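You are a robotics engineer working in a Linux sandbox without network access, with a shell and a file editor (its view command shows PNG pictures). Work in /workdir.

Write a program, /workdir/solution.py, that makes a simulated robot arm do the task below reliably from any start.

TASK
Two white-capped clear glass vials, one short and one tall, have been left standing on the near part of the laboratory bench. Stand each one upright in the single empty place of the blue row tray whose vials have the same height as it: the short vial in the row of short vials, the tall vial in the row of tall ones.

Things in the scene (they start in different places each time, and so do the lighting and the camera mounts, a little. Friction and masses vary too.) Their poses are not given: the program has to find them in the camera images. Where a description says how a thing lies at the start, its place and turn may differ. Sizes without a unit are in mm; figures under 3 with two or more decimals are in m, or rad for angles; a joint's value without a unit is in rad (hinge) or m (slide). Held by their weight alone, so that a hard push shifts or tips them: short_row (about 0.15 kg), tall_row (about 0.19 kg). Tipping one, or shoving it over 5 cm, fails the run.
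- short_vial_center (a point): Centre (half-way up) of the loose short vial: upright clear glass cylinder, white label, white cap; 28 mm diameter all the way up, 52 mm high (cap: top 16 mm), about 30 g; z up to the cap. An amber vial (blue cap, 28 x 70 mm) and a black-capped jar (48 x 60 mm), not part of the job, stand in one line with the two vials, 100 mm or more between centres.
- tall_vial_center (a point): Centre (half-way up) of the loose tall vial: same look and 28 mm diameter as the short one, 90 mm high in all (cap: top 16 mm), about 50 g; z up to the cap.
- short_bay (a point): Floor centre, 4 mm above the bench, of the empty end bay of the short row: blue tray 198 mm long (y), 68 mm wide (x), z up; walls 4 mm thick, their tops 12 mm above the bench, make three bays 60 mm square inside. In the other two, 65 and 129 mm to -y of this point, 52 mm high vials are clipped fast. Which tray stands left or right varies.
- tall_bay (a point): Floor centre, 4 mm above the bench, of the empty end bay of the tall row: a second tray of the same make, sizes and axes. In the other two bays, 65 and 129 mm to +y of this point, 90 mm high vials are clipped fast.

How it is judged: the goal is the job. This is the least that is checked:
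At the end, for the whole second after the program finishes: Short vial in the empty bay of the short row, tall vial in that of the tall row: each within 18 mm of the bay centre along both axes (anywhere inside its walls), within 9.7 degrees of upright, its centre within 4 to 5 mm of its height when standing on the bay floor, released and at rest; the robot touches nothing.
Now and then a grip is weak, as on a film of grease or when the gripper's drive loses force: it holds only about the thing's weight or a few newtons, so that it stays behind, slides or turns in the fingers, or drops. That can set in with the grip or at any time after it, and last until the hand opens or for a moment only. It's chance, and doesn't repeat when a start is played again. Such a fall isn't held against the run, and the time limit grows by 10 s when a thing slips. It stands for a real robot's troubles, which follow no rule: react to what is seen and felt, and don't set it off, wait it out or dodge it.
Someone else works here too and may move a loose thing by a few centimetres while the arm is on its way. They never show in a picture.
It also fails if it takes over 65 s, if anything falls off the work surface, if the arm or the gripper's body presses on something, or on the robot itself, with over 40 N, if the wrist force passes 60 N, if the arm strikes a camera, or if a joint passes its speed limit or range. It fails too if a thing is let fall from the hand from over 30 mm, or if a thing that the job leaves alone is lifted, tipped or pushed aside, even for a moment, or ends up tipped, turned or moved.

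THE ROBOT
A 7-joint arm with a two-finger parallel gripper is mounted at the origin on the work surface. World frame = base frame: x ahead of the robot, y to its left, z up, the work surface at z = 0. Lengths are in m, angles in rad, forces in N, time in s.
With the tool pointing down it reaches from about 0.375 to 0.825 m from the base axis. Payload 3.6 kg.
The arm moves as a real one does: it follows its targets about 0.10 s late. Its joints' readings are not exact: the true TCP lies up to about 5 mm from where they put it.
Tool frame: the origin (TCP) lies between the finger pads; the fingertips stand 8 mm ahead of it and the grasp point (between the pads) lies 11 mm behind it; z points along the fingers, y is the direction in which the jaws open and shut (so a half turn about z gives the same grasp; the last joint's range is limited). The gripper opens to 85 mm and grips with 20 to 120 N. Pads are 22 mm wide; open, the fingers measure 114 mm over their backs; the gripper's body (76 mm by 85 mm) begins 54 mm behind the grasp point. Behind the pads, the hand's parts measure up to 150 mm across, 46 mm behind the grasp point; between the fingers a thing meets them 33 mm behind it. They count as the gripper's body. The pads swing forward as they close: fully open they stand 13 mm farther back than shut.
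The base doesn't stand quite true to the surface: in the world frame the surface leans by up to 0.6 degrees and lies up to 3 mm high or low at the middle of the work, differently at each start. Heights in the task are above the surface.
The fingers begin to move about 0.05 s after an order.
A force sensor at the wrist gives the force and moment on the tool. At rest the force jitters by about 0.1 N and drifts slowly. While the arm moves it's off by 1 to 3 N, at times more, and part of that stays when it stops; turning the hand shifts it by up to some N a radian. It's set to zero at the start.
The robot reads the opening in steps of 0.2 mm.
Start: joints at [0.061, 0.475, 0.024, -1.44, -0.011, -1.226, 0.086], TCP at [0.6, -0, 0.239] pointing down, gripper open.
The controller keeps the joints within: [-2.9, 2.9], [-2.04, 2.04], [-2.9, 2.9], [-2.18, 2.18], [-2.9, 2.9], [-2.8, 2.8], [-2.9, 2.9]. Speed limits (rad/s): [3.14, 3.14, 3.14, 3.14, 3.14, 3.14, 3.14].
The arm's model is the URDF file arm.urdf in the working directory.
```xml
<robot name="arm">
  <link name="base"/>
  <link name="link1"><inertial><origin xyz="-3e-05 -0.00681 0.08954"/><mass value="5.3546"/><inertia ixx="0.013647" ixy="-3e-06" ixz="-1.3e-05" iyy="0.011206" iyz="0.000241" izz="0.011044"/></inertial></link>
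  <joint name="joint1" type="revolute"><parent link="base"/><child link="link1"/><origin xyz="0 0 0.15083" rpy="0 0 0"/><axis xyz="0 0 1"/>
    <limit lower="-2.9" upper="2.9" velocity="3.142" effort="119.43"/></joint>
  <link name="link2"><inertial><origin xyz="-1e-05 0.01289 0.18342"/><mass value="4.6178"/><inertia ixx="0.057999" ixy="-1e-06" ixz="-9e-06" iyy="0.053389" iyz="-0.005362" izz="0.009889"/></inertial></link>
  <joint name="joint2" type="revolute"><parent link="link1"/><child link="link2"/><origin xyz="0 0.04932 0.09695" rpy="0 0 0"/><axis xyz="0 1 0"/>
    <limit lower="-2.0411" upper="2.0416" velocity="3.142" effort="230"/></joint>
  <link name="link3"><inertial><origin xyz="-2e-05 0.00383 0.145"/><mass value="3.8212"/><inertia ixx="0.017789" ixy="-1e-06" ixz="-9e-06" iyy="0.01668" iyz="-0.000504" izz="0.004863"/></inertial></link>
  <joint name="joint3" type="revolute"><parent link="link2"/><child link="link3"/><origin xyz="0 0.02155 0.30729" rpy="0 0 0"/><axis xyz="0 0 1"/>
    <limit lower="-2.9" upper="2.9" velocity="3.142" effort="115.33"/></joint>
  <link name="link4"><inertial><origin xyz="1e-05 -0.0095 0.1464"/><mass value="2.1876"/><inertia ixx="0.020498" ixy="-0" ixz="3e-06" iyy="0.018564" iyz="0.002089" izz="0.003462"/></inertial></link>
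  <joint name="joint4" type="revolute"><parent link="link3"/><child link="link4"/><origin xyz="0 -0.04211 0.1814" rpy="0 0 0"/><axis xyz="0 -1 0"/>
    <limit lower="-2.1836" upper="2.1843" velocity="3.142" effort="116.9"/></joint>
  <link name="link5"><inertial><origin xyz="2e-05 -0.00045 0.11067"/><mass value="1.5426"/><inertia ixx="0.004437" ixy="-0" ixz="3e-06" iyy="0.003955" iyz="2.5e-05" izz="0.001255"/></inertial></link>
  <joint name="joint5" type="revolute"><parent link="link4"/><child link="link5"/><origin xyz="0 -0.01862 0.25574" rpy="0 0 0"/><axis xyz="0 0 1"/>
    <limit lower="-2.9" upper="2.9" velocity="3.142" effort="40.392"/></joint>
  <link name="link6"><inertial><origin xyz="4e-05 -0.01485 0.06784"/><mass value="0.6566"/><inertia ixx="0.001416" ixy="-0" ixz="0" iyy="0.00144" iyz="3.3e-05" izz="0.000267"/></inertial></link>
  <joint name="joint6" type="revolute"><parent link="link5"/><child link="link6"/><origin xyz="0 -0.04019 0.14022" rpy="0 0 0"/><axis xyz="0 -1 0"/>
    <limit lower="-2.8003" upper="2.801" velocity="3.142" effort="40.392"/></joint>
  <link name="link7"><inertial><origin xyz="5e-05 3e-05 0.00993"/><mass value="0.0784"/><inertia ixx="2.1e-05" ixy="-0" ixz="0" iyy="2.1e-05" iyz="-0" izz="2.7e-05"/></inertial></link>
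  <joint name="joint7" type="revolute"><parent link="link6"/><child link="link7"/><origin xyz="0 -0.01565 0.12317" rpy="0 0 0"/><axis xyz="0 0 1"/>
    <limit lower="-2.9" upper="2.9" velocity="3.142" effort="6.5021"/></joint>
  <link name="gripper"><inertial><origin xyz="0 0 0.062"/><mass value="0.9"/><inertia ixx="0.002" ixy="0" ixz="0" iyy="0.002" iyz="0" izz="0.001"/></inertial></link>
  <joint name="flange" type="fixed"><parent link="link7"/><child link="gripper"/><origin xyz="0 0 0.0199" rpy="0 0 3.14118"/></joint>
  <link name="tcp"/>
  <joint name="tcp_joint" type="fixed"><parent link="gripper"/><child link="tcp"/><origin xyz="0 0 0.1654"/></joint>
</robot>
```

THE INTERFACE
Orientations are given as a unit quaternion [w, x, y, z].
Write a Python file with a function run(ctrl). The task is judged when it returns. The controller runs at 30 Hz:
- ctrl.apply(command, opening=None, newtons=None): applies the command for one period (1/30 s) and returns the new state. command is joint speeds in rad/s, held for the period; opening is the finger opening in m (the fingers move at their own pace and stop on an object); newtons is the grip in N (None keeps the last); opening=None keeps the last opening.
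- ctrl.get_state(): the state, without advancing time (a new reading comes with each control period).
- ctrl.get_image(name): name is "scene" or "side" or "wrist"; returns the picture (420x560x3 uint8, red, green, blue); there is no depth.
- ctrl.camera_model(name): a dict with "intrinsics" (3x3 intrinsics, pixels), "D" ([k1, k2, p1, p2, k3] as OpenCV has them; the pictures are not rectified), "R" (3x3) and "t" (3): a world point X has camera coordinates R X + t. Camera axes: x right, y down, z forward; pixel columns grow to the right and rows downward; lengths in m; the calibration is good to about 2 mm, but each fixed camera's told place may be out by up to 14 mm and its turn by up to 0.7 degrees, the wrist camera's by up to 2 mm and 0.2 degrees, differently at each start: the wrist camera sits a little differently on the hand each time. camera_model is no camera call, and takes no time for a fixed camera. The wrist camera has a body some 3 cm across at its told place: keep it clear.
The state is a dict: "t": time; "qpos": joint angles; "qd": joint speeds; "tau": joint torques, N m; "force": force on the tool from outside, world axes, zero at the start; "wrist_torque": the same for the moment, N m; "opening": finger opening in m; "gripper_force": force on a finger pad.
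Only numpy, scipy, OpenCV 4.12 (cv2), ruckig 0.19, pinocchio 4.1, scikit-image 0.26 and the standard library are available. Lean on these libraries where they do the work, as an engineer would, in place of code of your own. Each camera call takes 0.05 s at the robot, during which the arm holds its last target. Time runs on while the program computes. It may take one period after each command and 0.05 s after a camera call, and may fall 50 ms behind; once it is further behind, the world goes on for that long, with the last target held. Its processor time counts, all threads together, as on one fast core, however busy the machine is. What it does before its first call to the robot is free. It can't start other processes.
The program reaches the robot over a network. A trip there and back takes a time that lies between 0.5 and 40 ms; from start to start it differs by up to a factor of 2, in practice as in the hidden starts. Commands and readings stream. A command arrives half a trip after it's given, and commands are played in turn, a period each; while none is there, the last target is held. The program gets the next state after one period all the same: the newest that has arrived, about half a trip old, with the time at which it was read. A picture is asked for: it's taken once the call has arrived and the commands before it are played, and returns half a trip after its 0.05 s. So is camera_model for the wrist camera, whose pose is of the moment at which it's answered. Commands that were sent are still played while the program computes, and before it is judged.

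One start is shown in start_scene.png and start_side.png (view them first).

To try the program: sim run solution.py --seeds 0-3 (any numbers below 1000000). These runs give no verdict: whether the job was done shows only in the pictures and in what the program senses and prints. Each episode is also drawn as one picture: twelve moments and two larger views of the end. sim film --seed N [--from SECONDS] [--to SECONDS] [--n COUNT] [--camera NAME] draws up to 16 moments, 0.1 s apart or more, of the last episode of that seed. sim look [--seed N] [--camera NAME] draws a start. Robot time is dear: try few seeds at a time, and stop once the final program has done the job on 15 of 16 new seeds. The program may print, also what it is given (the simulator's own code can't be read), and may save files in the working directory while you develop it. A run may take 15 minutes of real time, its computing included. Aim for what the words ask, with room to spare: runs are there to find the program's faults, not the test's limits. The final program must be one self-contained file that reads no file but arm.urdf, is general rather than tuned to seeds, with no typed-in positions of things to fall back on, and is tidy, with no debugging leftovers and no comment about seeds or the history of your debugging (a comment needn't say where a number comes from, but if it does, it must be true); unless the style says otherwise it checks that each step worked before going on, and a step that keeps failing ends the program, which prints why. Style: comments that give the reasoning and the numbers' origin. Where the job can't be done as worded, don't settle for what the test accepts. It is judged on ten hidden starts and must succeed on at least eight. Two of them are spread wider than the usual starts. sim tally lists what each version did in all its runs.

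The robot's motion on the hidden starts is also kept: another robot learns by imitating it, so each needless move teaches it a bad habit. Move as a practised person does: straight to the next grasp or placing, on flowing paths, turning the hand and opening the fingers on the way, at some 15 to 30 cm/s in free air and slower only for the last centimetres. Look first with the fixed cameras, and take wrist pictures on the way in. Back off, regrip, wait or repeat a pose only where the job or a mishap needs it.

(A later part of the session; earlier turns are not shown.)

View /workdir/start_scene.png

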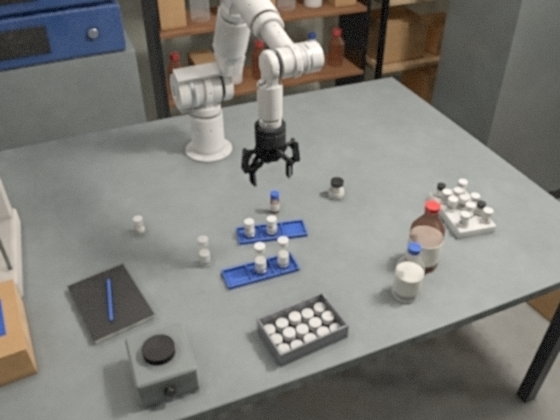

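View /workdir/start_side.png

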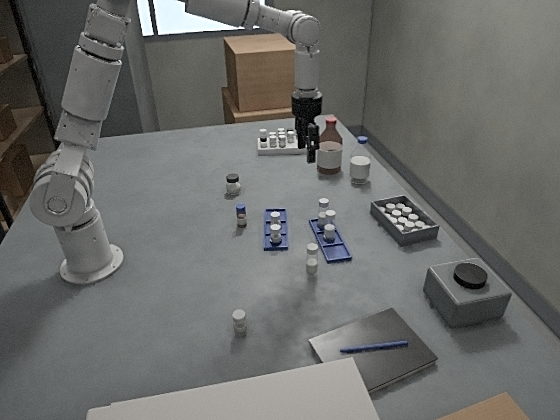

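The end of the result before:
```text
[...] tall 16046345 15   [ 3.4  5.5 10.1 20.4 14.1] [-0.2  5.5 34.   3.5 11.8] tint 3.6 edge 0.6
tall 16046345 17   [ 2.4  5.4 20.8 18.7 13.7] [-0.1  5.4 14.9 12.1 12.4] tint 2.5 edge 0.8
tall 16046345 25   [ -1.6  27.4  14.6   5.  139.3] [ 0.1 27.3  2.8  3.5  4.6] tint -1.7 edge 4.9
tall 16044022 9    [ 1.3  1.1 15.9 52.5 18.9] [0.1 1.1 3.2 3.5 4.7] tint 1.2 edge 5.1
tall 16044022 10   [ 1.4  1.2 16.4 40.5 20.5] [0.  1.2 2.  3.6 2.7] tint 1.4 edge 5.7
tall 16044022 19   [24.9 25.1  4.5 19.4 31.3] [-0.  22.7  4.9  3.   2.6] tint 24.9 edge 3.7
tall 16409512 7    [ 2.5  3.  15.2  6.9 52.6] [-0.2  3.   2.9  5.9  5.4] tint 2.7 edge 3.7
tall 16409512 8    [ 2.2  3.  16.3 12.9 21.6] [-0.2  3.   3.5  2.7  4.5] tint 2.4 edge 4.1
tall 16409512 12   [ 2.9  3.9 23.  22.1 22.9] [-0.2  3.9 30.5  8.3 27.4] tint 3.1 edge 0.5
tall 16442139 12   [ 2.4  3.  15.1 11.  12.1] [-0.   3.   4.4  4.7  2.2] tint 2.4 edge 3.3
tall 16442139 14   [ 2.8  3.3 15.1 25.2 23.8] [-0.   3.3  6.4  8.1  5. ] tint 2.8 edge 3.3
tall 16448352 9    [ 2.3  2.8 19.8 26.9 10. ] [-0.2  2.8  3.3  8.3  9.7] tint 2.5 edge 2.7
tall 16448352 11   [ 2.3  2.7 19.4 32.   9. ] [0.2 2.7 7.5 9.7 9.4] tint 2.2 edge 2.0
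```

```bash
cd /workdir && echo '{}' > cfg.json && wc -l solution.py && sed -n 1,520p solution.py
```

```bash
cd /workdir && cat l5.py dev.py; ls; ls data | head -100
```

```text
1246 solution.py
"""Stand the loose short and tall vials in the empty bays of their trays.

1. One picture from each camera gives the trays, the two vials and the things to keep clear of.
2. For each vial: fly over it, correcting the aim from wrist pictures, grip it by the cap, carry it
   over the bay, lower it until the wrist feels the floor, let go, and check it on the way up.
3. When a check fails, the vial is looked for again and the job goes on from where it is.

Units are m, rad, s and N. A hand pose is (x, y, z, yaw, lean) of the TCP: the jaws always open
level, yaw turns the hand about the vertical, and lean swings it about the jaw axis.
"""
from dataclasses import dataclass
from functools import cached_property
from itertools import permutations, product

import cv2
import numpy as np
import pinocchio as pin
from ruckig import InputParameter, OutputParameter, Ruckig, Synchronization
from scipy.optimize import least_squares

cv2.setNumThreads(1)

# Sizes from the task description.
VIAL_RADIUS = 0.014
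CAP_LENGTH = 0.016
HEIGHT = {"short": 0.052, "tall": 0.090}
AMBER_SIZE = (0.014, 0.070)  # radius, height
JAR_SIZE = (0.024, 0.060)
TRAY_HALF = np.array([0.099, 0.034])
WALL_TOP = 0.012
BAY_FLOOR = 0.004
BAY_PITCH = 0.0645
BAY_PLAY = 0.016  # how far off centre a 28 mm vial can stand in a 60 mm bay
FINGERTIP = 0.008  # ahead of the TCP
PAD_CENTRE = 0.011  # behind the TCP
REACH = (0.375, 0.825)
PERIOD = 1 / 30
CAMERA_CALL = 0.05
ARM_LAG = 0.10

NEAR_BENCH = REACH[1] - 0.07  # how far from the base standing vials are sought
BENCH_HALF_WIDTH = 0.55  # of the strip ahead of the robot that is searched

# The cap's top shows as a twelve-sided disc; this is its mean radius, measured in wrist pictures.
CAP_TOP_RADIUS = 0.0136
LABEL_SPAN = (0.15, 0.45)  # of a vial's height, from its foot; measured in pictures of lying vials

# The pad centres go 16 mm below the top: 35 mm of pad lies on the vial, the palm stays 17 mm above
# the cap, and the fingertips stay 9 mm above the tray walls even with the short vial.
TOP_ABOVE_TCP = 0.016 + PAD_CENTRE
GRIP_FORCE = 20.0  # 40 times the heavier vial's weight, yet a bump slides the vial before 60 N
OPEN_TO_TAKE = 0.060  # 16 mm of room on each side
OPEN_TO_LEAVE = 0.048
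HOLDING = (0.023, 0.032)  # openings that mean a vial is between the pads

LEVEL_SPEED, LEVEL_ACCELERATION = 0.25, 0.7
LIFT_SPEED, LIFT_ACCELERATION = 0.18, 0.9
RAMP = 0.2  # time to build up the acceleration; harder starts set the joints swinging in their play
TOUCH_SPEED = 0.022  # contact is stiff (8 N/mm measured), so the last millimetres are crept
TOUCH_FORCE = 3.0  # the reading wanders by under 1 N while creeping
BUMP_FORCE = 10.0  # and by up to 5 N at speed
ROOM_IN_FLIGHT = (0.040, 0.025)  # beside and above things; wide, as they may have been moved
ROOM_NEAR_GOAL = (0.015, 0.015)  # the hand is slow there
LEAN = np.radians(45)  # a lying vial is taken leaning one way and stood up leaning the other
CLEARLY_SEEN = 0.7  # chance agreement between the cameras stayed below this in trial pictures
ATTEMPTS = 5


class Mishap(Exception):
    """A step did not work, but looking again and retrying may mend it."""


class Failure(Exception):
    """The job cannot go on."""


def direction(angle):
    return np.array([np.cos(angle), np.sin(angle)])


def turn2(angle):
    c, s = direction(angle)
    return np.array([[c, -s], [s, c]])


def distance(a, b):
    return np.hypot(a[..., 0] - b[0], a[..., 1] - b[1])


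def mean_of_seen(planes):
    return np.nansum(planes, axis=0) / np.maximum(np.isfinite(planes).sum(0), 1).astype(np.float32)


def robust_solve(jacobian, offsets, stiffness, scales):
    """Linear least squares that ignores outliers, trusting a narrower band at each pass."""
    step = np.zeros(jacobian.shape[1])
    for scale in scales:
        weighted = jacobian.T / (1 + ((offsets - jacobian @ step) / scale) ** 2) ** 2
        step = np.linalg.solve(weighted @ jacobian + np.diag(stiffness), weighted @ offsets)
    return step, np.abs(offsets - jacobian @ step)


# ------------------------------------------------------------------------------------ pictures

class Grid:
    """A square-celled patch of a level plane; columns run along x, rows along y."""

    def __init__(self, centre, half, cell):
        self.cell = cell
        self.size = 2 * np.round(np.broadcast_to(half, 2) / cell).astype(int) + 1
        self.origin = np.asarray(centre[:2]) - cell * (self.size - 1) / 2

    @cached_property
    def xy(self):
        return self.origin + self.cell * np.dstack(np.meshgrid(*map(np.arange, self.size)))

    def peak(self, score):
        _, value, _, cell = cv2.minMaxLoc(score)
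        return self.origin + self.cell * np.array(cell), value


def bench_grid(cell):
    """The part of the bench ahead of the robot that the hand can reach."""
    return Grid(((REACH[1] + 0.25) / 2, 0), ((REACH[1] - 0.25) / 2, BENCH_HALF_WIDTH), cell)


class View:
    """A picture and its camera. Things of known height are sought on level planes seen from
    above, where they have their true size and shape whichever camera looks."""

    def __init__(self, image, model):
        self.image = image
        self.K, self.D = np.array(model["intrinsics"]), np.array(model["D"])
        self.R, self.t = np.array(model["R"]), np.array(model["t"])

    @property
    def eye(self):
        return -self.R.T @ self.t

    @cached_property
    def grey(self):
        return cv2.cvtColor(self.image, cv2.COLOR_RGB2GRAY).astype(np.float32)

    @cached_property
    def blue(self):
        """Blueness beyond the bench's own tint: about 0.25 on a tray, 0.06 on one in glare."""
        red, _, blue = cv2.split(self.image.astype(np.float32))
        tint = (blue - red) / (blue + red + 100)
        return tint - np.median(tint[::8, ::8][self.grey[::8, ::8] > 70])

    @cached_property
    def white(self):
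        """Log brightness of vial-sized spots over their surroundings, so it holds in shadow too."""
        dullest = cv2.GaussianBlur(self.image.min(axis=2), (0, 0), 1.0)
        level = np.log(dullest.astype(np.float32) + 10)
        range_to_bench = self.eye[2] / -self.R[2, 2]
        width = int(4.5 * VIAL_RADIUS * self.K[0, 0] / range_to_bench) | 1
        around = np.log(cv2.medianBlur(dullest, min(2 * width - 1, 127)).astype(np.float32) + 10)
        spots = cv2.morphologyEx(level, cv2.MORPH_TOPHAT, np.ones((width, width), np.uint8))
        return np.minimum(level - around, spots)

    def project(self, points):
        pixels, _ = cv2.projectPoints(points.reshape(-1, 3), cv2.Rodrigues(self.R)[0], self.t, self.K, self.D)
        return pixels.reshape(*points.shape[:-1], 2)

    def sample(self, layer, xy, z):
        """The layer at a 2-D array of world points; NaN outside the picture."""
        points = np.dstack([xy, np.broadcast_to(z, xy.shape[:2])])
        return cv2.remap(layer, self.project(points).astype(np.float32), None, cv2.INTER_LINEAR,
                         borderValue=np.nan)

    def from_above(self, layer, grid, z, outside=0.0):
        plane = np.array([[grid.cell, 0, grid.origin[0]], [0, grid.cell, grid.origin[1]], [0, 0, z]])
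        to_camera = self.R @ plane
        to_camera[:, 2] += self.t
        maps = cv2.initUndistortRectifyMap(self.K, self.D, np.linalg.inv(to_camera), np.eye(3),
                                           tuple(grid.size), cv2.CV_32FC1)
        return cv2.remap(layer, *maps, cv2.INTER_LINEAR, borderValue=outside)

    def covered_by(self, things, grid, z, share=1.0):
        """The cells of a level plane that this camera sees in line with the upper part of a thing,
        or with that share of its width."""
        mask, eye = np.zeros(grid.size[::-1], np.uint8), self.eye
        for thing in things:
            if thing.top > WALL_TOP:
                for level in np.linspace(thing.top, 0.015 if share >= 1 else 0.045, 8):
                    scale = (eye[2] - z) / (eye[2] - level)
                    cell = (eye[:2] + (thing.xy - eye[:2]) * scale - grid.origin) / grid.cell
                    cv2.circle(mask, np.round(cell).astype(int), round(share * thing.radius * scale / grid.cell), 1, -1)
        return mask > 0

    def again(self, image):
        """A new picture from the same, fixed camera."""
        return View(image, {"intrinsics": self.K, "D": self.D, "R": self.R, "t": self.t})

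    def register(self, points, pixels):
        """Correct the camera's told pose so that the points fall on the pixels.

        The correction is held to the size of error the task names (up to 14 mm and 0.7 degrees)."""
        R, eye = self.R, self.eye

        def misfit(change):
            self.R = pin.exp3(0.007 * change[:3]) @ R
            self.t = -self.R @ (eye + 0.008 * change[3:])
            return np.r_[(self.project(points) - pixels).ravel(), change]

        misfit(least_squares(misfit, np.zeros(6), method="lm", max_nfev=30).x)


# --------------------------------------------------------------------------------------- trays

@dataclass
class Tray:
    centre: np.ndarray
    angle: float  # of the long axis; once the tray is told apart, it points to the empty bay

    def bay(self, index=1):
        return self.centre + index * BAY_PITCH * direction(self.angle)

    def distance_to(self, xy):
        beyond = np.maximum(np.abs((xy - self.centre) @ turn2(self.angle)) - TRAY_HALF, 0)
        return np.hypot(beyond[..., 0], beyond[..., 1])

    def outline(self):
        """Points around the rim, from the centre, and their outward normals; the ends come first."""
        along, across = np.linspace(-0.093, 0.093, 24), np.linspace(-0.028, 0.028, 12)
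        rows = [(s * TRAY_HALF[0], v, s, 0) for s in (-1, 1) for v in across]
        rows += [(u, s * TRAY_HALF[1], 0, s) for s in (-1, 1) for u in along]
        return [part @ turn2(self.angle).T for part in np.hsplit(np.array(rows), 2)]


def match_trays(blue, grid, angles):
    """For each cell, how well a blue rectangle with no blue around it fits, and at which angle."""
    blue = np.clip((blue - 0.02) / 0.06, 0, 1)
    patch = Grid((0, 0), TRAY_HALF[0] + 0.02, grid.cell)
    scores = []
    for angle in angles:
        edge = (np.abs(patch.xy @ turn2(angle)) - TRAY_HALF).max(-1)
        # The inside counts for less than the rim: vials and glare hide much of it.
        template = np.select([edge < -0.010, edge < 0, edge < 0.010], [0.4, 1.0, -0.7]).astype(np.float32)
        scores.append(cv2.filter2D(blue, -1, template / template[template > 0].sum(),
                                   borderType=cv2.BORDER_CONSTANT))
    return np.max(scores, axis=0), angles[np.argmax(scores, axis=0)]


def fit_tray(view, tray):
    """Pull a tray's outline onto the edge of the blue. Returns it and the share seen of its ends
    or of its sides, whichever is less, as both are needed to fix its place."""
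    for reach in (0.015, 0.009):
        arm, normal = tray.outline()
        steps = np.arange(-reach, reach, 0.0006)
        xy = (tray.centre + arm)[:, None] + steps[:, None] * normal[:, None]
        # Where a wall faces the camera the blue ends at its foot, elsewhere at its top.
        z = np.where(((view.eye[:2] - tray.centre - arm) * normal).sum(1) > 0, 0, WALL_TOP)[:, None]
        blue, grey = view.sample(np.dstack([view.blue, view.grey]), xy, z).transpose(2, 0, 1)
        is_blue = blue > np.maximum(0.45 * blue.max(1, keepdims=True), 0.03)
        last = len(steps) - 1 - np.argmax(is_blue[:, ::-1], axis=1)
        not_finger = grey[np.arange(len(arm)), np.minimum(last + 5, len(steps) - 1)] > 45
        seen = (last < len(steps) - 4) & not_finger
        # Unknowns: shift, turn, and two that absorb blur and the bench's unknown height.
        moment = arm[:, 0] * normal[:, 1] - arm[:, 1] * normal[:, 0]
        jacobian = np.column_stack([normal, moment, np.ones(len(arm)), (arm * normal).sum(1)])
        step, error = robust_solve(jacobian[seen], steps[last[seen]], [0.02, 0.02, 0.001, 2.0, 0.005],
                                   [0.008, 0.004, 0.002, 0.0015, 0.001, 0.001])
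        tray = Tray(tray.centre + step[:2], tray.angle + step[2])
    seen[seen] = error < 0.002
    return tray, min(seen[:24].mean(), seen[24:].mean())


def refind_tray(view, tray):
    """The tray as this view shows it, within 6 cm of where it is thought to be, or None."""
    fitted, seen = fit_tray(view, tray)
    if seen < 0.6:
        grid = Grid(tray.centre, TRAY_HALF[0] + 0.08, 0.004)
        blue = view.from_above(view.blue, grid, WALL_TOP / 2, outside=0.04)
        score, angle = match_trays(blue, grid, tray.angle + np.array([-0.15, 0, 0.15]))
        score[distance(grid.xy, tray.centre) > 0.06] = -1
        other, other_seen = fit_tray(view, Tray(grid.peak(score)[0], angle.flat[score.argmax()]))
        if other_seen > seen + 0.1:
            fitted, seen = other, other_seen
    return fitted if seen > 0.25 else None


def find_trays(views):
    """The two trays, to a centimetre or two."""
    grid = bench_grid(0.008)
    blue = mean_of_seen([view.from_above(view.blue, grid, WALL_TOP / 2, np.nan) for view in views])
    score, angle = match_trays(blue, grid, np.radians(np.arange(0, 180, 10)))
    trays = []
    for _ in range(2):
        trays.append(Tray(grid.peak(score)[0], angle.flat[score.argmax()]))
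        score[trays[-1].distance_to(grid.xy) < 0.06] = -1
    return trays


# ---------------------------------------------------------------------------------------- caps

def edge_field(plane, softness):
    """Brightness gradient scaled to at most 1, so that faint edges count almost as much as strong."""
    plane = cv2.GaussianBlur(plane, (0, 0), 0.8)
    gx, gy = (cv2.Sobel(plane, -1, *order, scale=0.125) for order in ((1, 0), (0, 1)))
    norm = cv2.magnitude(gx, gy) + softness
    return gx / norm, gy / norm


def ring_filter(field, cell, radius, harmonic):
    """Mean agreement of a vector field with the direction pattern around a circle."""
    patch = Grid((0, 0), radius + 2 * cell, cell)
    weight = np.exp(-0.5 * ((distance(patch.xy, (0, 0)) - radius) / (0.8 * cell)) ** 2)
    inward = harmonic * np.arctan2(-patch.xy[..., 1], -patch.xy[..., 0])
    return sum(cv2.filter2D(part, -1, (wave(inward) * weight / weight.sum()).astype(np.float32))
               for part, wave in zip(field, (np.cos, np.sin)))


def disc_map(view, layer, grid, z, radius, gain=1.0):
    """0 to 1: how much each cell looks like the centre of a disc in which the layer is high."""
    field = edge_field(gain * view.from_above(layer, grid, z), 2.0)
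    return np.clip(ring_filter(field, grid.cell, radius, 1), 0, 1)


def cap_map(view, grid, z):
    white = cv2.GaussianBlur(view.from_above(view.white, grid, z), (0, 0), 0.005 / grid.cell)
    return disc_map(view, view.grey, grid, z, VIAL_RADIUS) * np.sqrt(np.clip(white / 0.15, 0, 1))


def agreement(views, maps, grid, z):
    """How well the views agree on a thing at height z: about 0.9 if all see it, 0.75 if one is
    blocked, and 0.5 for a chance crossing of two lines of sight that the third view denies."""
    size = 2 * round(0.008 / grid.cell) + 1  # the cameras may still disagree by 8 mm
    disc = cv2.getStructuringElement(cv2.MORPH_ELLIPSE, (size, size))
    votes = []
    for view, seen in zip(views, maps):
        vote = cv2.GaussianBlur(cv2.dilate(seen, disc), (0, 0), 0.004 / grid.cell) + 0.1
        # A view abstains behind the black hand and outside its picture.
        blocked = cv2.blur((view.from_above(view.grey, grid, z) < 65).astype(np.float32), (size, size)) > 0.2
        votes.append(np.where(blocked, np.maximum(vote, 0.45), vote))
    return np.prod(votes, axis=0) ** (1 / len(votes))


def find_cap(view, guess, reach, things=()):
    """The centre of a cap's top near a 3-D guess in a close view, and the share of its rim seen.

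    Under the hand a cap is in shadow and may be darker than the bench, so the rim is taken as an
    edge of either sign. The rim's size in the picture gives the distance."""
    z = guess[2]
    cell = max(0.0005, (view.eye[2] - z) / view.K[0, 0])
    grid = Grid(guess, reach + VIAL_RADIUS + 3 * cell, cell)
    gx, gy = edge_field(view.from_above(view.grey, grid, z), 1.5)
    score = ring_filter((gx * gx - gy * gy, 2 * gx * gy), cell, CAP_TOP_RADIUS, 2)
    score[(distance(grid.xy, guess) > reach) | view.covered_by(things, grid, z, 0.7)] = -1
    centre, strength = grid.peak(score)

    spokes = direction(np.linspace(0, 2 * np.pi, 48, endpoint=False)).T
    radii = CAP_TOP_RADIUS + np.arange(-0.0018, 0.0019, 0.0002)
    grey = np.nan_to_num(view.sample(view.grey, centre + radii[:, None] * spokes[:, None], z))
    slope = np.abs(grey[:, 2:] - grey[:, :-2])
    step, error = robust_solve(np.column_stack([spokes, np.ones(len(spokes))]),
                               radii[1:-1][slope.argmax(1)] - CAP_TOP_RADIUS, [0.1] * 3,
                               [0.001, 0.0006, 0.0004, 0.0004])
    on_plane = np.r_[centre + step[:2], z]
    top = view.eye + (on_plane - view.eye) * CAP_TOP_RADIUS / (CAP_TOP_RADIUS + step[2])
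    return top, np.sqrt(max(strength, 0) * np.mean(error < 0.0005))


# -------------------------------------------------------------------------------- lying vials

LYING_PLANE = 0.020  # what a camera sees of a lying vial is between its axis and its top


def whiteness(view, grid, things):
    """0 to 1 on the plane of a lying vial; NaN behind the hand, behind a standing thing, or unseen."""
    white = np.clip(view.from_above(view.white, grid, LYING_PLANE) / 0.2, 0, 1)
    grey = view.from_above(view.grey, grid, LYING_PLANE)
    size = 2 * round(0.004 / grid.cell) + 1
    hidden = (cv2.erode(grey, np.ones((size, size))) < 35) | view.covered_by(things, grid, LYING_PLANE, 1.15)
    return np.where(hidden, np.nan, white * (grey > 100))


def match_lying(white, grid, kind, angles, allowed):
    """The best place and direction for a white cap and label with nothing white around them.
    The score is about 0.9 for a vial and at most 0.5 for a single white patch."""
    length, white = HEIGHT[kind], np.nan_to_num(white, nan=0.15)
    patch = Grid((0, 0), length / 2 + 0.016, grid.cell)
    best = (None, 0.0, -1.0)
    for angle in angles:
        along, across = np.moveaxis(patch.xy @ turn2(angle) + [length / 2, 0], -1, 0)

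        def band(start, end, half_width):
            inside = np.minimum(np.minimum(along - start, end - along), half_width - np.abs(across))
            return np.clip(inside / grid.cell + 0.5, 0, 1)

        cap = band(length - CAP_LENGTH, length, VIAL_RADIUS)
        label = band(LABEL_SPAN[0] * length, LABEL_SPAN[1] * length, VIAL_RADIUS)
        rest = band(-0.002, length + 0.008, VIAL_RADIUS + 0.006) - cap - label
        template = (cap / cap.sum() + label / label.sum()) / 2 - rest / rest.sum()
        score = cv2.filter2D(white, -1, template.astype(np.float32), borderType=cv2.BORDER_CONSTANT)
        xy, value = grid.peak(score * allowed)
        best = max(best, (xy, angle, value), key=lambda fit: fit[2])
    return best


def find_lying(view, kind, near, reach, things):
    """A lying vial in a wrist picture: its centre, the direction from foot to cap, and a score."""
    length = HEIGHT[kind]
    grid = Grid(near, reach + length, 0.003)
    xy, angle, _ = match_lying(whiteness(view, grid, things), grid, kind, np.radians(np.arange(0, 360, 12)),
                               distance(grid.xy, near) < reach)
    grid = Grid(xy, length / 2 + 0.024, 0.001)
    xy, angle, score = match_lying(whiteness(view, grid, things), grid, kind,
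                                   angle + np.radians(np.arange(-9, 10, 1.5)), distance(grid.xy, xy) < 0.008)
    if kind == "short":
        # Its cap and label are equally long, so only the glass beyond the label marks its foot.
        flipped = xy + LABEL_SPAN[0] * length * direction(angle), angle + np.pi
        xy, angle = max((xy, angle), flipped, key=lambda fit: glass_foot(view, *fit, length))
    return xy, angle, score


def glass_foot(view, xy, angle, length):
    """How much greener a lying vial's foot is than what lies around it; the glass has a green tint."""
    red, green, blue = cv2.split(view.image.astype(np.float32))
    grid = Grid((-length / 2, 0), (0.010, 0.024), 0.0005)
    tint = view.sample(green - (red + blue) / 2, xy + grid.xy @ turn2(angle).T, LYING_PLANE)
    along, across = grid.xy[..., 0] + length / 2, np.abs(grid.xy[..., 1])
    level = (along > 0.001) & (along < LABEL_SPAN[0] * length - 0.002)
    tint = np.nan_to_num(tint)
    around = (along < -0.003) & (across < 0.011) | level & (across > 0.018)
    return tint[level & (across < 0.011)].mean() - np.median(tint[around])


# ----------------------------------------------------------------------------------- the bench

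@dataclass
class Thing:
    """An upright cylinder standing on the bench, as something to keep clear of."""
    xy: np.ndarray
    radius: float
    top: float


@dataclass
class Vial:
    kind: str
    xy: np.ndarray
    score: float  # how well the cameras agreed on it
    floor: float = 0.0  # height of what it stands on
    lost: bool = False  # has to be searched for
    lying: float | None = None  # direction from foot to cap, if it is on its side

    @property
    def top(self):
        return np.r_[self.xy, self.floor + HEIGHT[self.kind]]


class Bench:
    """What is known of the things on the bench."""

    def __init__(self, fixed, wrist):
        self.grid = bench_grid(0.003)
        self.level = 0.0  # the bench's height in the arm's readings, known once a vial is gripped
        views = [*fixed, wrist]
        trays = self.locate_trays(fixed, wrist)
        caps = {kind: self.caps(views, HEIGHT[kind] + BAY_FLOOR / 2) for kind in HEIGHT}
        self.trays = self.tell_apart(trays, caps)

        # Loose things stand on the near part of the bench and not in a tray. That leaves out the
        # boxes of other white-capped vials at the rim of the arm's reach.
        radius = distance(self.grid.xy, (0, 0))
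        free = (radius > REACH[0] - 0.05) & (radius < NEAR_BENCH)
        for tray in trays:
            free &= tray.distance_to(self.grid.xy) > 0.010

        def take(score):
            xy, value = self.grid.peak(score * free)
            free[distance(self.grid.xy, xy) < 0.06] = False
            return xy, value

        # The tall vial goes first, because the top of its white filling can pass for a short cap.
        self.vials = {}
        for kind in ("tall", "short"):
            self.vials[kind] = Vial(kind, *take(caps[kind]))
        amber = [disc_map(v, v.blue, self.grid, AMBER_SIZE[1], AMBER_SIZE[0], gain=200) for v in views]
        jar = [disc_map(v, v.grey, self.grid, JAR_SIZE[1], JAR_SIZE[0], gain=-0.3) for v in views]
        self.others = [Thing(take(agreement(views, maps, self.grid, size[1]))[0], *size)
                       for maps, size in ((amber, AMBER_SIZE), (jar, JAR_SIZE))]

    @staticmethod
    def locate_trays(fixed, wrist):
        """The wrist camera is the best calibrated, so it places the trays, and the trays then
        serve as marks to correct the fixed cameras, which are out by up to 3 cm at the bench."""
        rough = find_trays([*fixed, wrist])
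        exact = [refind_tray(wrist, tray) for tray in rough]

        def marks(trays):
            return np.array([[*tray.bay(i), WALL_TOP / 2] for tray in trays for i in (-1, 1)])

        for view in fixed:
            pairs = [(tray, refind_tray(view, tray)) for tray in exact if tray]
            pairs = [pair for pair in pairs if pair[1]]
            if pairs:
                true, seen = zip(*pairs)
                view.register(marks(true), view.project(marks(seen)))
        trays = [a or refind_tray(fixed[0], b) or refind_tray(fixed[1], b) for a, b in zip(exact, rough)]
        if not all(trays):
            raise Failure("two blue trays were not found")
        return trays

    def caps(self, views, z):
        return agreement(views, [cap_map(view, self.grid, z) for view in views], self.grid, z)

    def tell_apart(self, trays, caps):
        """Choose the short and tall row, and their empty ends, that best explain the caps seen."""
        def support(tray, kind):
            cells = [np.round((tray.bay(i) - self.grid.origin) / self.grid.cell).astype(int) for i in (-1, 0, 1)]
            far, middle, empty = (caps[kind][row, column] for column, row in np.clip(cells, 0, self.grid.size - 1))
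            return far + middle - empty

        options = [{"short": Tray(a.centre, a.angle + flip_a), "tall": Tray(b.centre, b.angle + flip_b)}
                   for a, b in (trays, trays[::-1]) for flip_a, flip_b in product((0, np.pi), repeat=2)]
        return max(options, key=lambda option: sum(support(tray, kind) for kind, tray in option.items()))
```

```text
import pickle
from solution import *
def cues(view,xy,angle,length,gap):
    grid=Grid((0,0),(length/2+.016,.022),.0005)
    rgb=np.nan_to_num(view.sample(view.image.astype(np.float32),xy+grid.xy@turn2(angle).T,LYING_PLANE))
    along,across=grid.xy[...,0]+length/2,np.abs(grid.xy[...,1])
    chroma=(rgb-rgb.mean(-1,keepdims=True))/(rgb.mean(-1,keepdims=True)+20)*150
    def tint(a,b):
        m=(along>a)&(along<b)
        return np.median(chroma[m&(across<.010)],0)-np.median(chroma[m&(across>.017)],0)
    g=tint(*gap);f=tint(.001,.15*length-.002)
    t=f@g/np.linalg.norm(g)
    grey=cv2.GaussianBlur(rgb,(0,0),1)
    def edge(p): # p: sample x profile x 3
        st=np.linalg.norm(p[:,4:]-p[:,:-4],axis=-1)
        return np.percentile(st,40,axis=0).max()
    cols=(along[0]>.001)&(along[0]<.15*length-.002);y=grid.xy[:,0,1]
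    sides=[edge(grey[(s*y>.0105)&(s*y<.017)][:,cols].transpose(1,0,2)) for s in(-1,1)]
    end=edge(grey[np.abs(y)<.009][:,(along[0]>-.0035)&(along[0]<.003)])
    return np.array([t,np.linalg.norm(g),*sides,end])
np.set_printoptions(precision=1,suppress=True)
for n,x,xy,a,l in pickle.load(open('data/lying2.pkl','rb')):
    v=View(*x)
    A=cues(v,xy,a,l,(.45*l+.003,l-.019));B=cues(v,xy+.15*l*direction(a),a+np.pi,l,(.15*l+.019,.7*l-.003))
    print(n.ljust(18),A,B,'tint %.1f edge %.1f'%(A[0]-B[0],np.log((A[2:]+1)/(B[2:]+1)).sum()))
import sys,pickle,time,os,json,traceback
sys.path.insert(0,'/workdir')
import numpy as np
np.set_printoptions(precision=1,suppress=True)
import solution
CFG=json.load(open('/workdir/cfg.json'))
def wrap(o,n,f):
    g=getattr(o,n)
    def h(*a,**k):
        r=g(*a,**k);f(r,*a);return r
    setattr(o,n,h)
B,J=solution.Bench,solution.Job
wrap(B,'follow_cap',lambda r,b,v,*a:print('  cap',r,v.top*1e3))
wrap(B,'follow_lying',lambda r,b,v,*a:print('  lying',r,v.xy*1e3,v.lying and round(np.degrees(v.lying)%360)))
wrap(B,'likeliest_place',lambda r,*a:print('  survey',r*1e3))
wrap(J,'grip',lambda r,j:print('  grip',j.arm.position*1e3,np.degrees(j.arm.pose[3:]),'%.1f'%j.arm.state['t']))
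wrap(J,'touch_down',lambda r,j,z,d:print('  touch',r,'%.1f'%((j.arm.position[2]-z)*1e3),np.degrees(j.arm.pose[3:]),'%.1f'%j.arm.state['t']))
wrap(J,'measure_load',lambda r,j,*a:print('  foot %.1f F %.1f'%(j.load.foot[2]*1e3,j.arm.state['gripper_force'])))
class Tap:
    def __init__(s,c): s.c=c;s.L=[];s.P=[];s.held=0;s.drop=None;s.grips=0
    def apply(s,v,opening=None,newtons=None):
        d=CFG.get('drop')
        if d is not None:
            s.held=s.held+1 if (opening==0 and s.L and s.L[-1][0]['gripper_force']>5) else 0
            if s.held==1: s.grips+=1
            if s.held==d and s.drop is None and s.grips==CFG.get('grip',1): s.drop=len(s.L); print('FORCED DROP',s.L[-1][0]['t'])
            if s.drop is not None and len(s.L)-s.drop<CFG.get('ticks',6): opening=CFG.get('gap',0.034)
        st=s.c.apply(v,opening=opening,newtons=newtons);s.L.append((st,np.array(v),opening));return st
    def get_state(s): return s.c.get_state()
    def camera_model(s,n): return s.c.camera_model(n)
    def get_image(s,n):
        t=s.c.get_state();im=s.c.get_image(n);s.P.append((n,im,t));return im
def run(ctrl):
    tap=Tap(ctrl);views=[];jobs=[]
    init=solution.View.__init__
    def vi(s,*a): init(s,*a);views.append(s)
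    solution.View.__init__=vi
    ji=solution.Job.__init__
    def j(s,*a): jobs.append(s);ji(s,*a)
    solution.Job.__init__=j
    try: solution.run(tap)
    except Exception: traceback.print_exc(file=sys.stdout)
    solution.View.__init__=init;solution.Job.__init__=ji
    name='data/run_%d.pkl'%(time.time_ns()//10**6%10**8);print(name,'end t=%.1f'%ctrl.get_state()['t'])
    end=[ctrl.get_image(n) for n in('scene','side')]
    b=jobs[0].bench
    pickle.dump(dict(L=tap.L,P=[(n,t) for n,_,t in tap.P],V=[(v.image,dict(intrinsics=v.K,D=v.D,R=v.R,t=v.t)) for v in views],end=end,
       trays={k:(t.centre,t.angle) for k,t in b.trays.items()},vials={k:v.xy for k,v in b.vials.items()},others=[o.xy for o in b.others]),open(name,'wb'))
a1.py
a2.py
arm.urdf
cap.py
cfg.json
cmd.py.txt
data
dev.py
exp1.py
l1.py
l2.py
l3.py
l4.py
l5.py
m.py
m2.py
m3.py
pics
show.py
solution.py
start_scene.png
start_side.png
t1.py
t2.py
t3.py
t4.py
t5.py
v1.txt
vis.py
exp1.pkl
lying.pkl
lying2.pkl
run_15446273.pkl
run_15457335.pkl
run_15639421.pkl
run_15647227.pkl
run_15651148.pkl
run_15657101.pkl
run_15811821.pkl
run_15812329.pkl
run_15812584.pkl
run_15817280.pkl
run_15819252.pkl
run_15820544.pkl
run_16028321.pkl
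run_16044022.pkl
run_16046345.pkl
run_16117860.pkl
run_16126244.pkl
run_16144666.pkl
run_16147082.pkl
run_16150049.pkl
run_16159539.pkl
run_16162091.pkl
run_16162624.pkl
run_16394769.pkl
run_16407216.pkl
run_16409512.pkl
run_16439012.pkl
run_16442139.pkl
run_16448352.pkl
s0.pkl
s1.pkl
s10.pkl
s11.pkl
s12.pkl
s13.pkl
s14.pkl
s15.pkl
s16.pkl
s17.pkl
s18.pkl
s19.pkl
s2.pkl
s20.pkl
s21.pkl
s22.pkl
s23.pkl
s24.pkl
s25.pkl
s26.pkl
s27.pkl
s28.pkl
s29.pkl
s3.pkl
s30.pkl
s31.pkl
s32.pkl
s33.pkl
s34.pkl
s35.pkl
s36.pkl
s37.pkl
s38.pkl
s39.pkl
s4.pkl
s40.pkl
s41.pkl
s42.pkl
s43.pkl
s44.pkl
s45.pkl
s46.pkl
s47.pkl
s5.pkl
s6.pkl
s7.pkl
s8.pkl
s9.pkl
```

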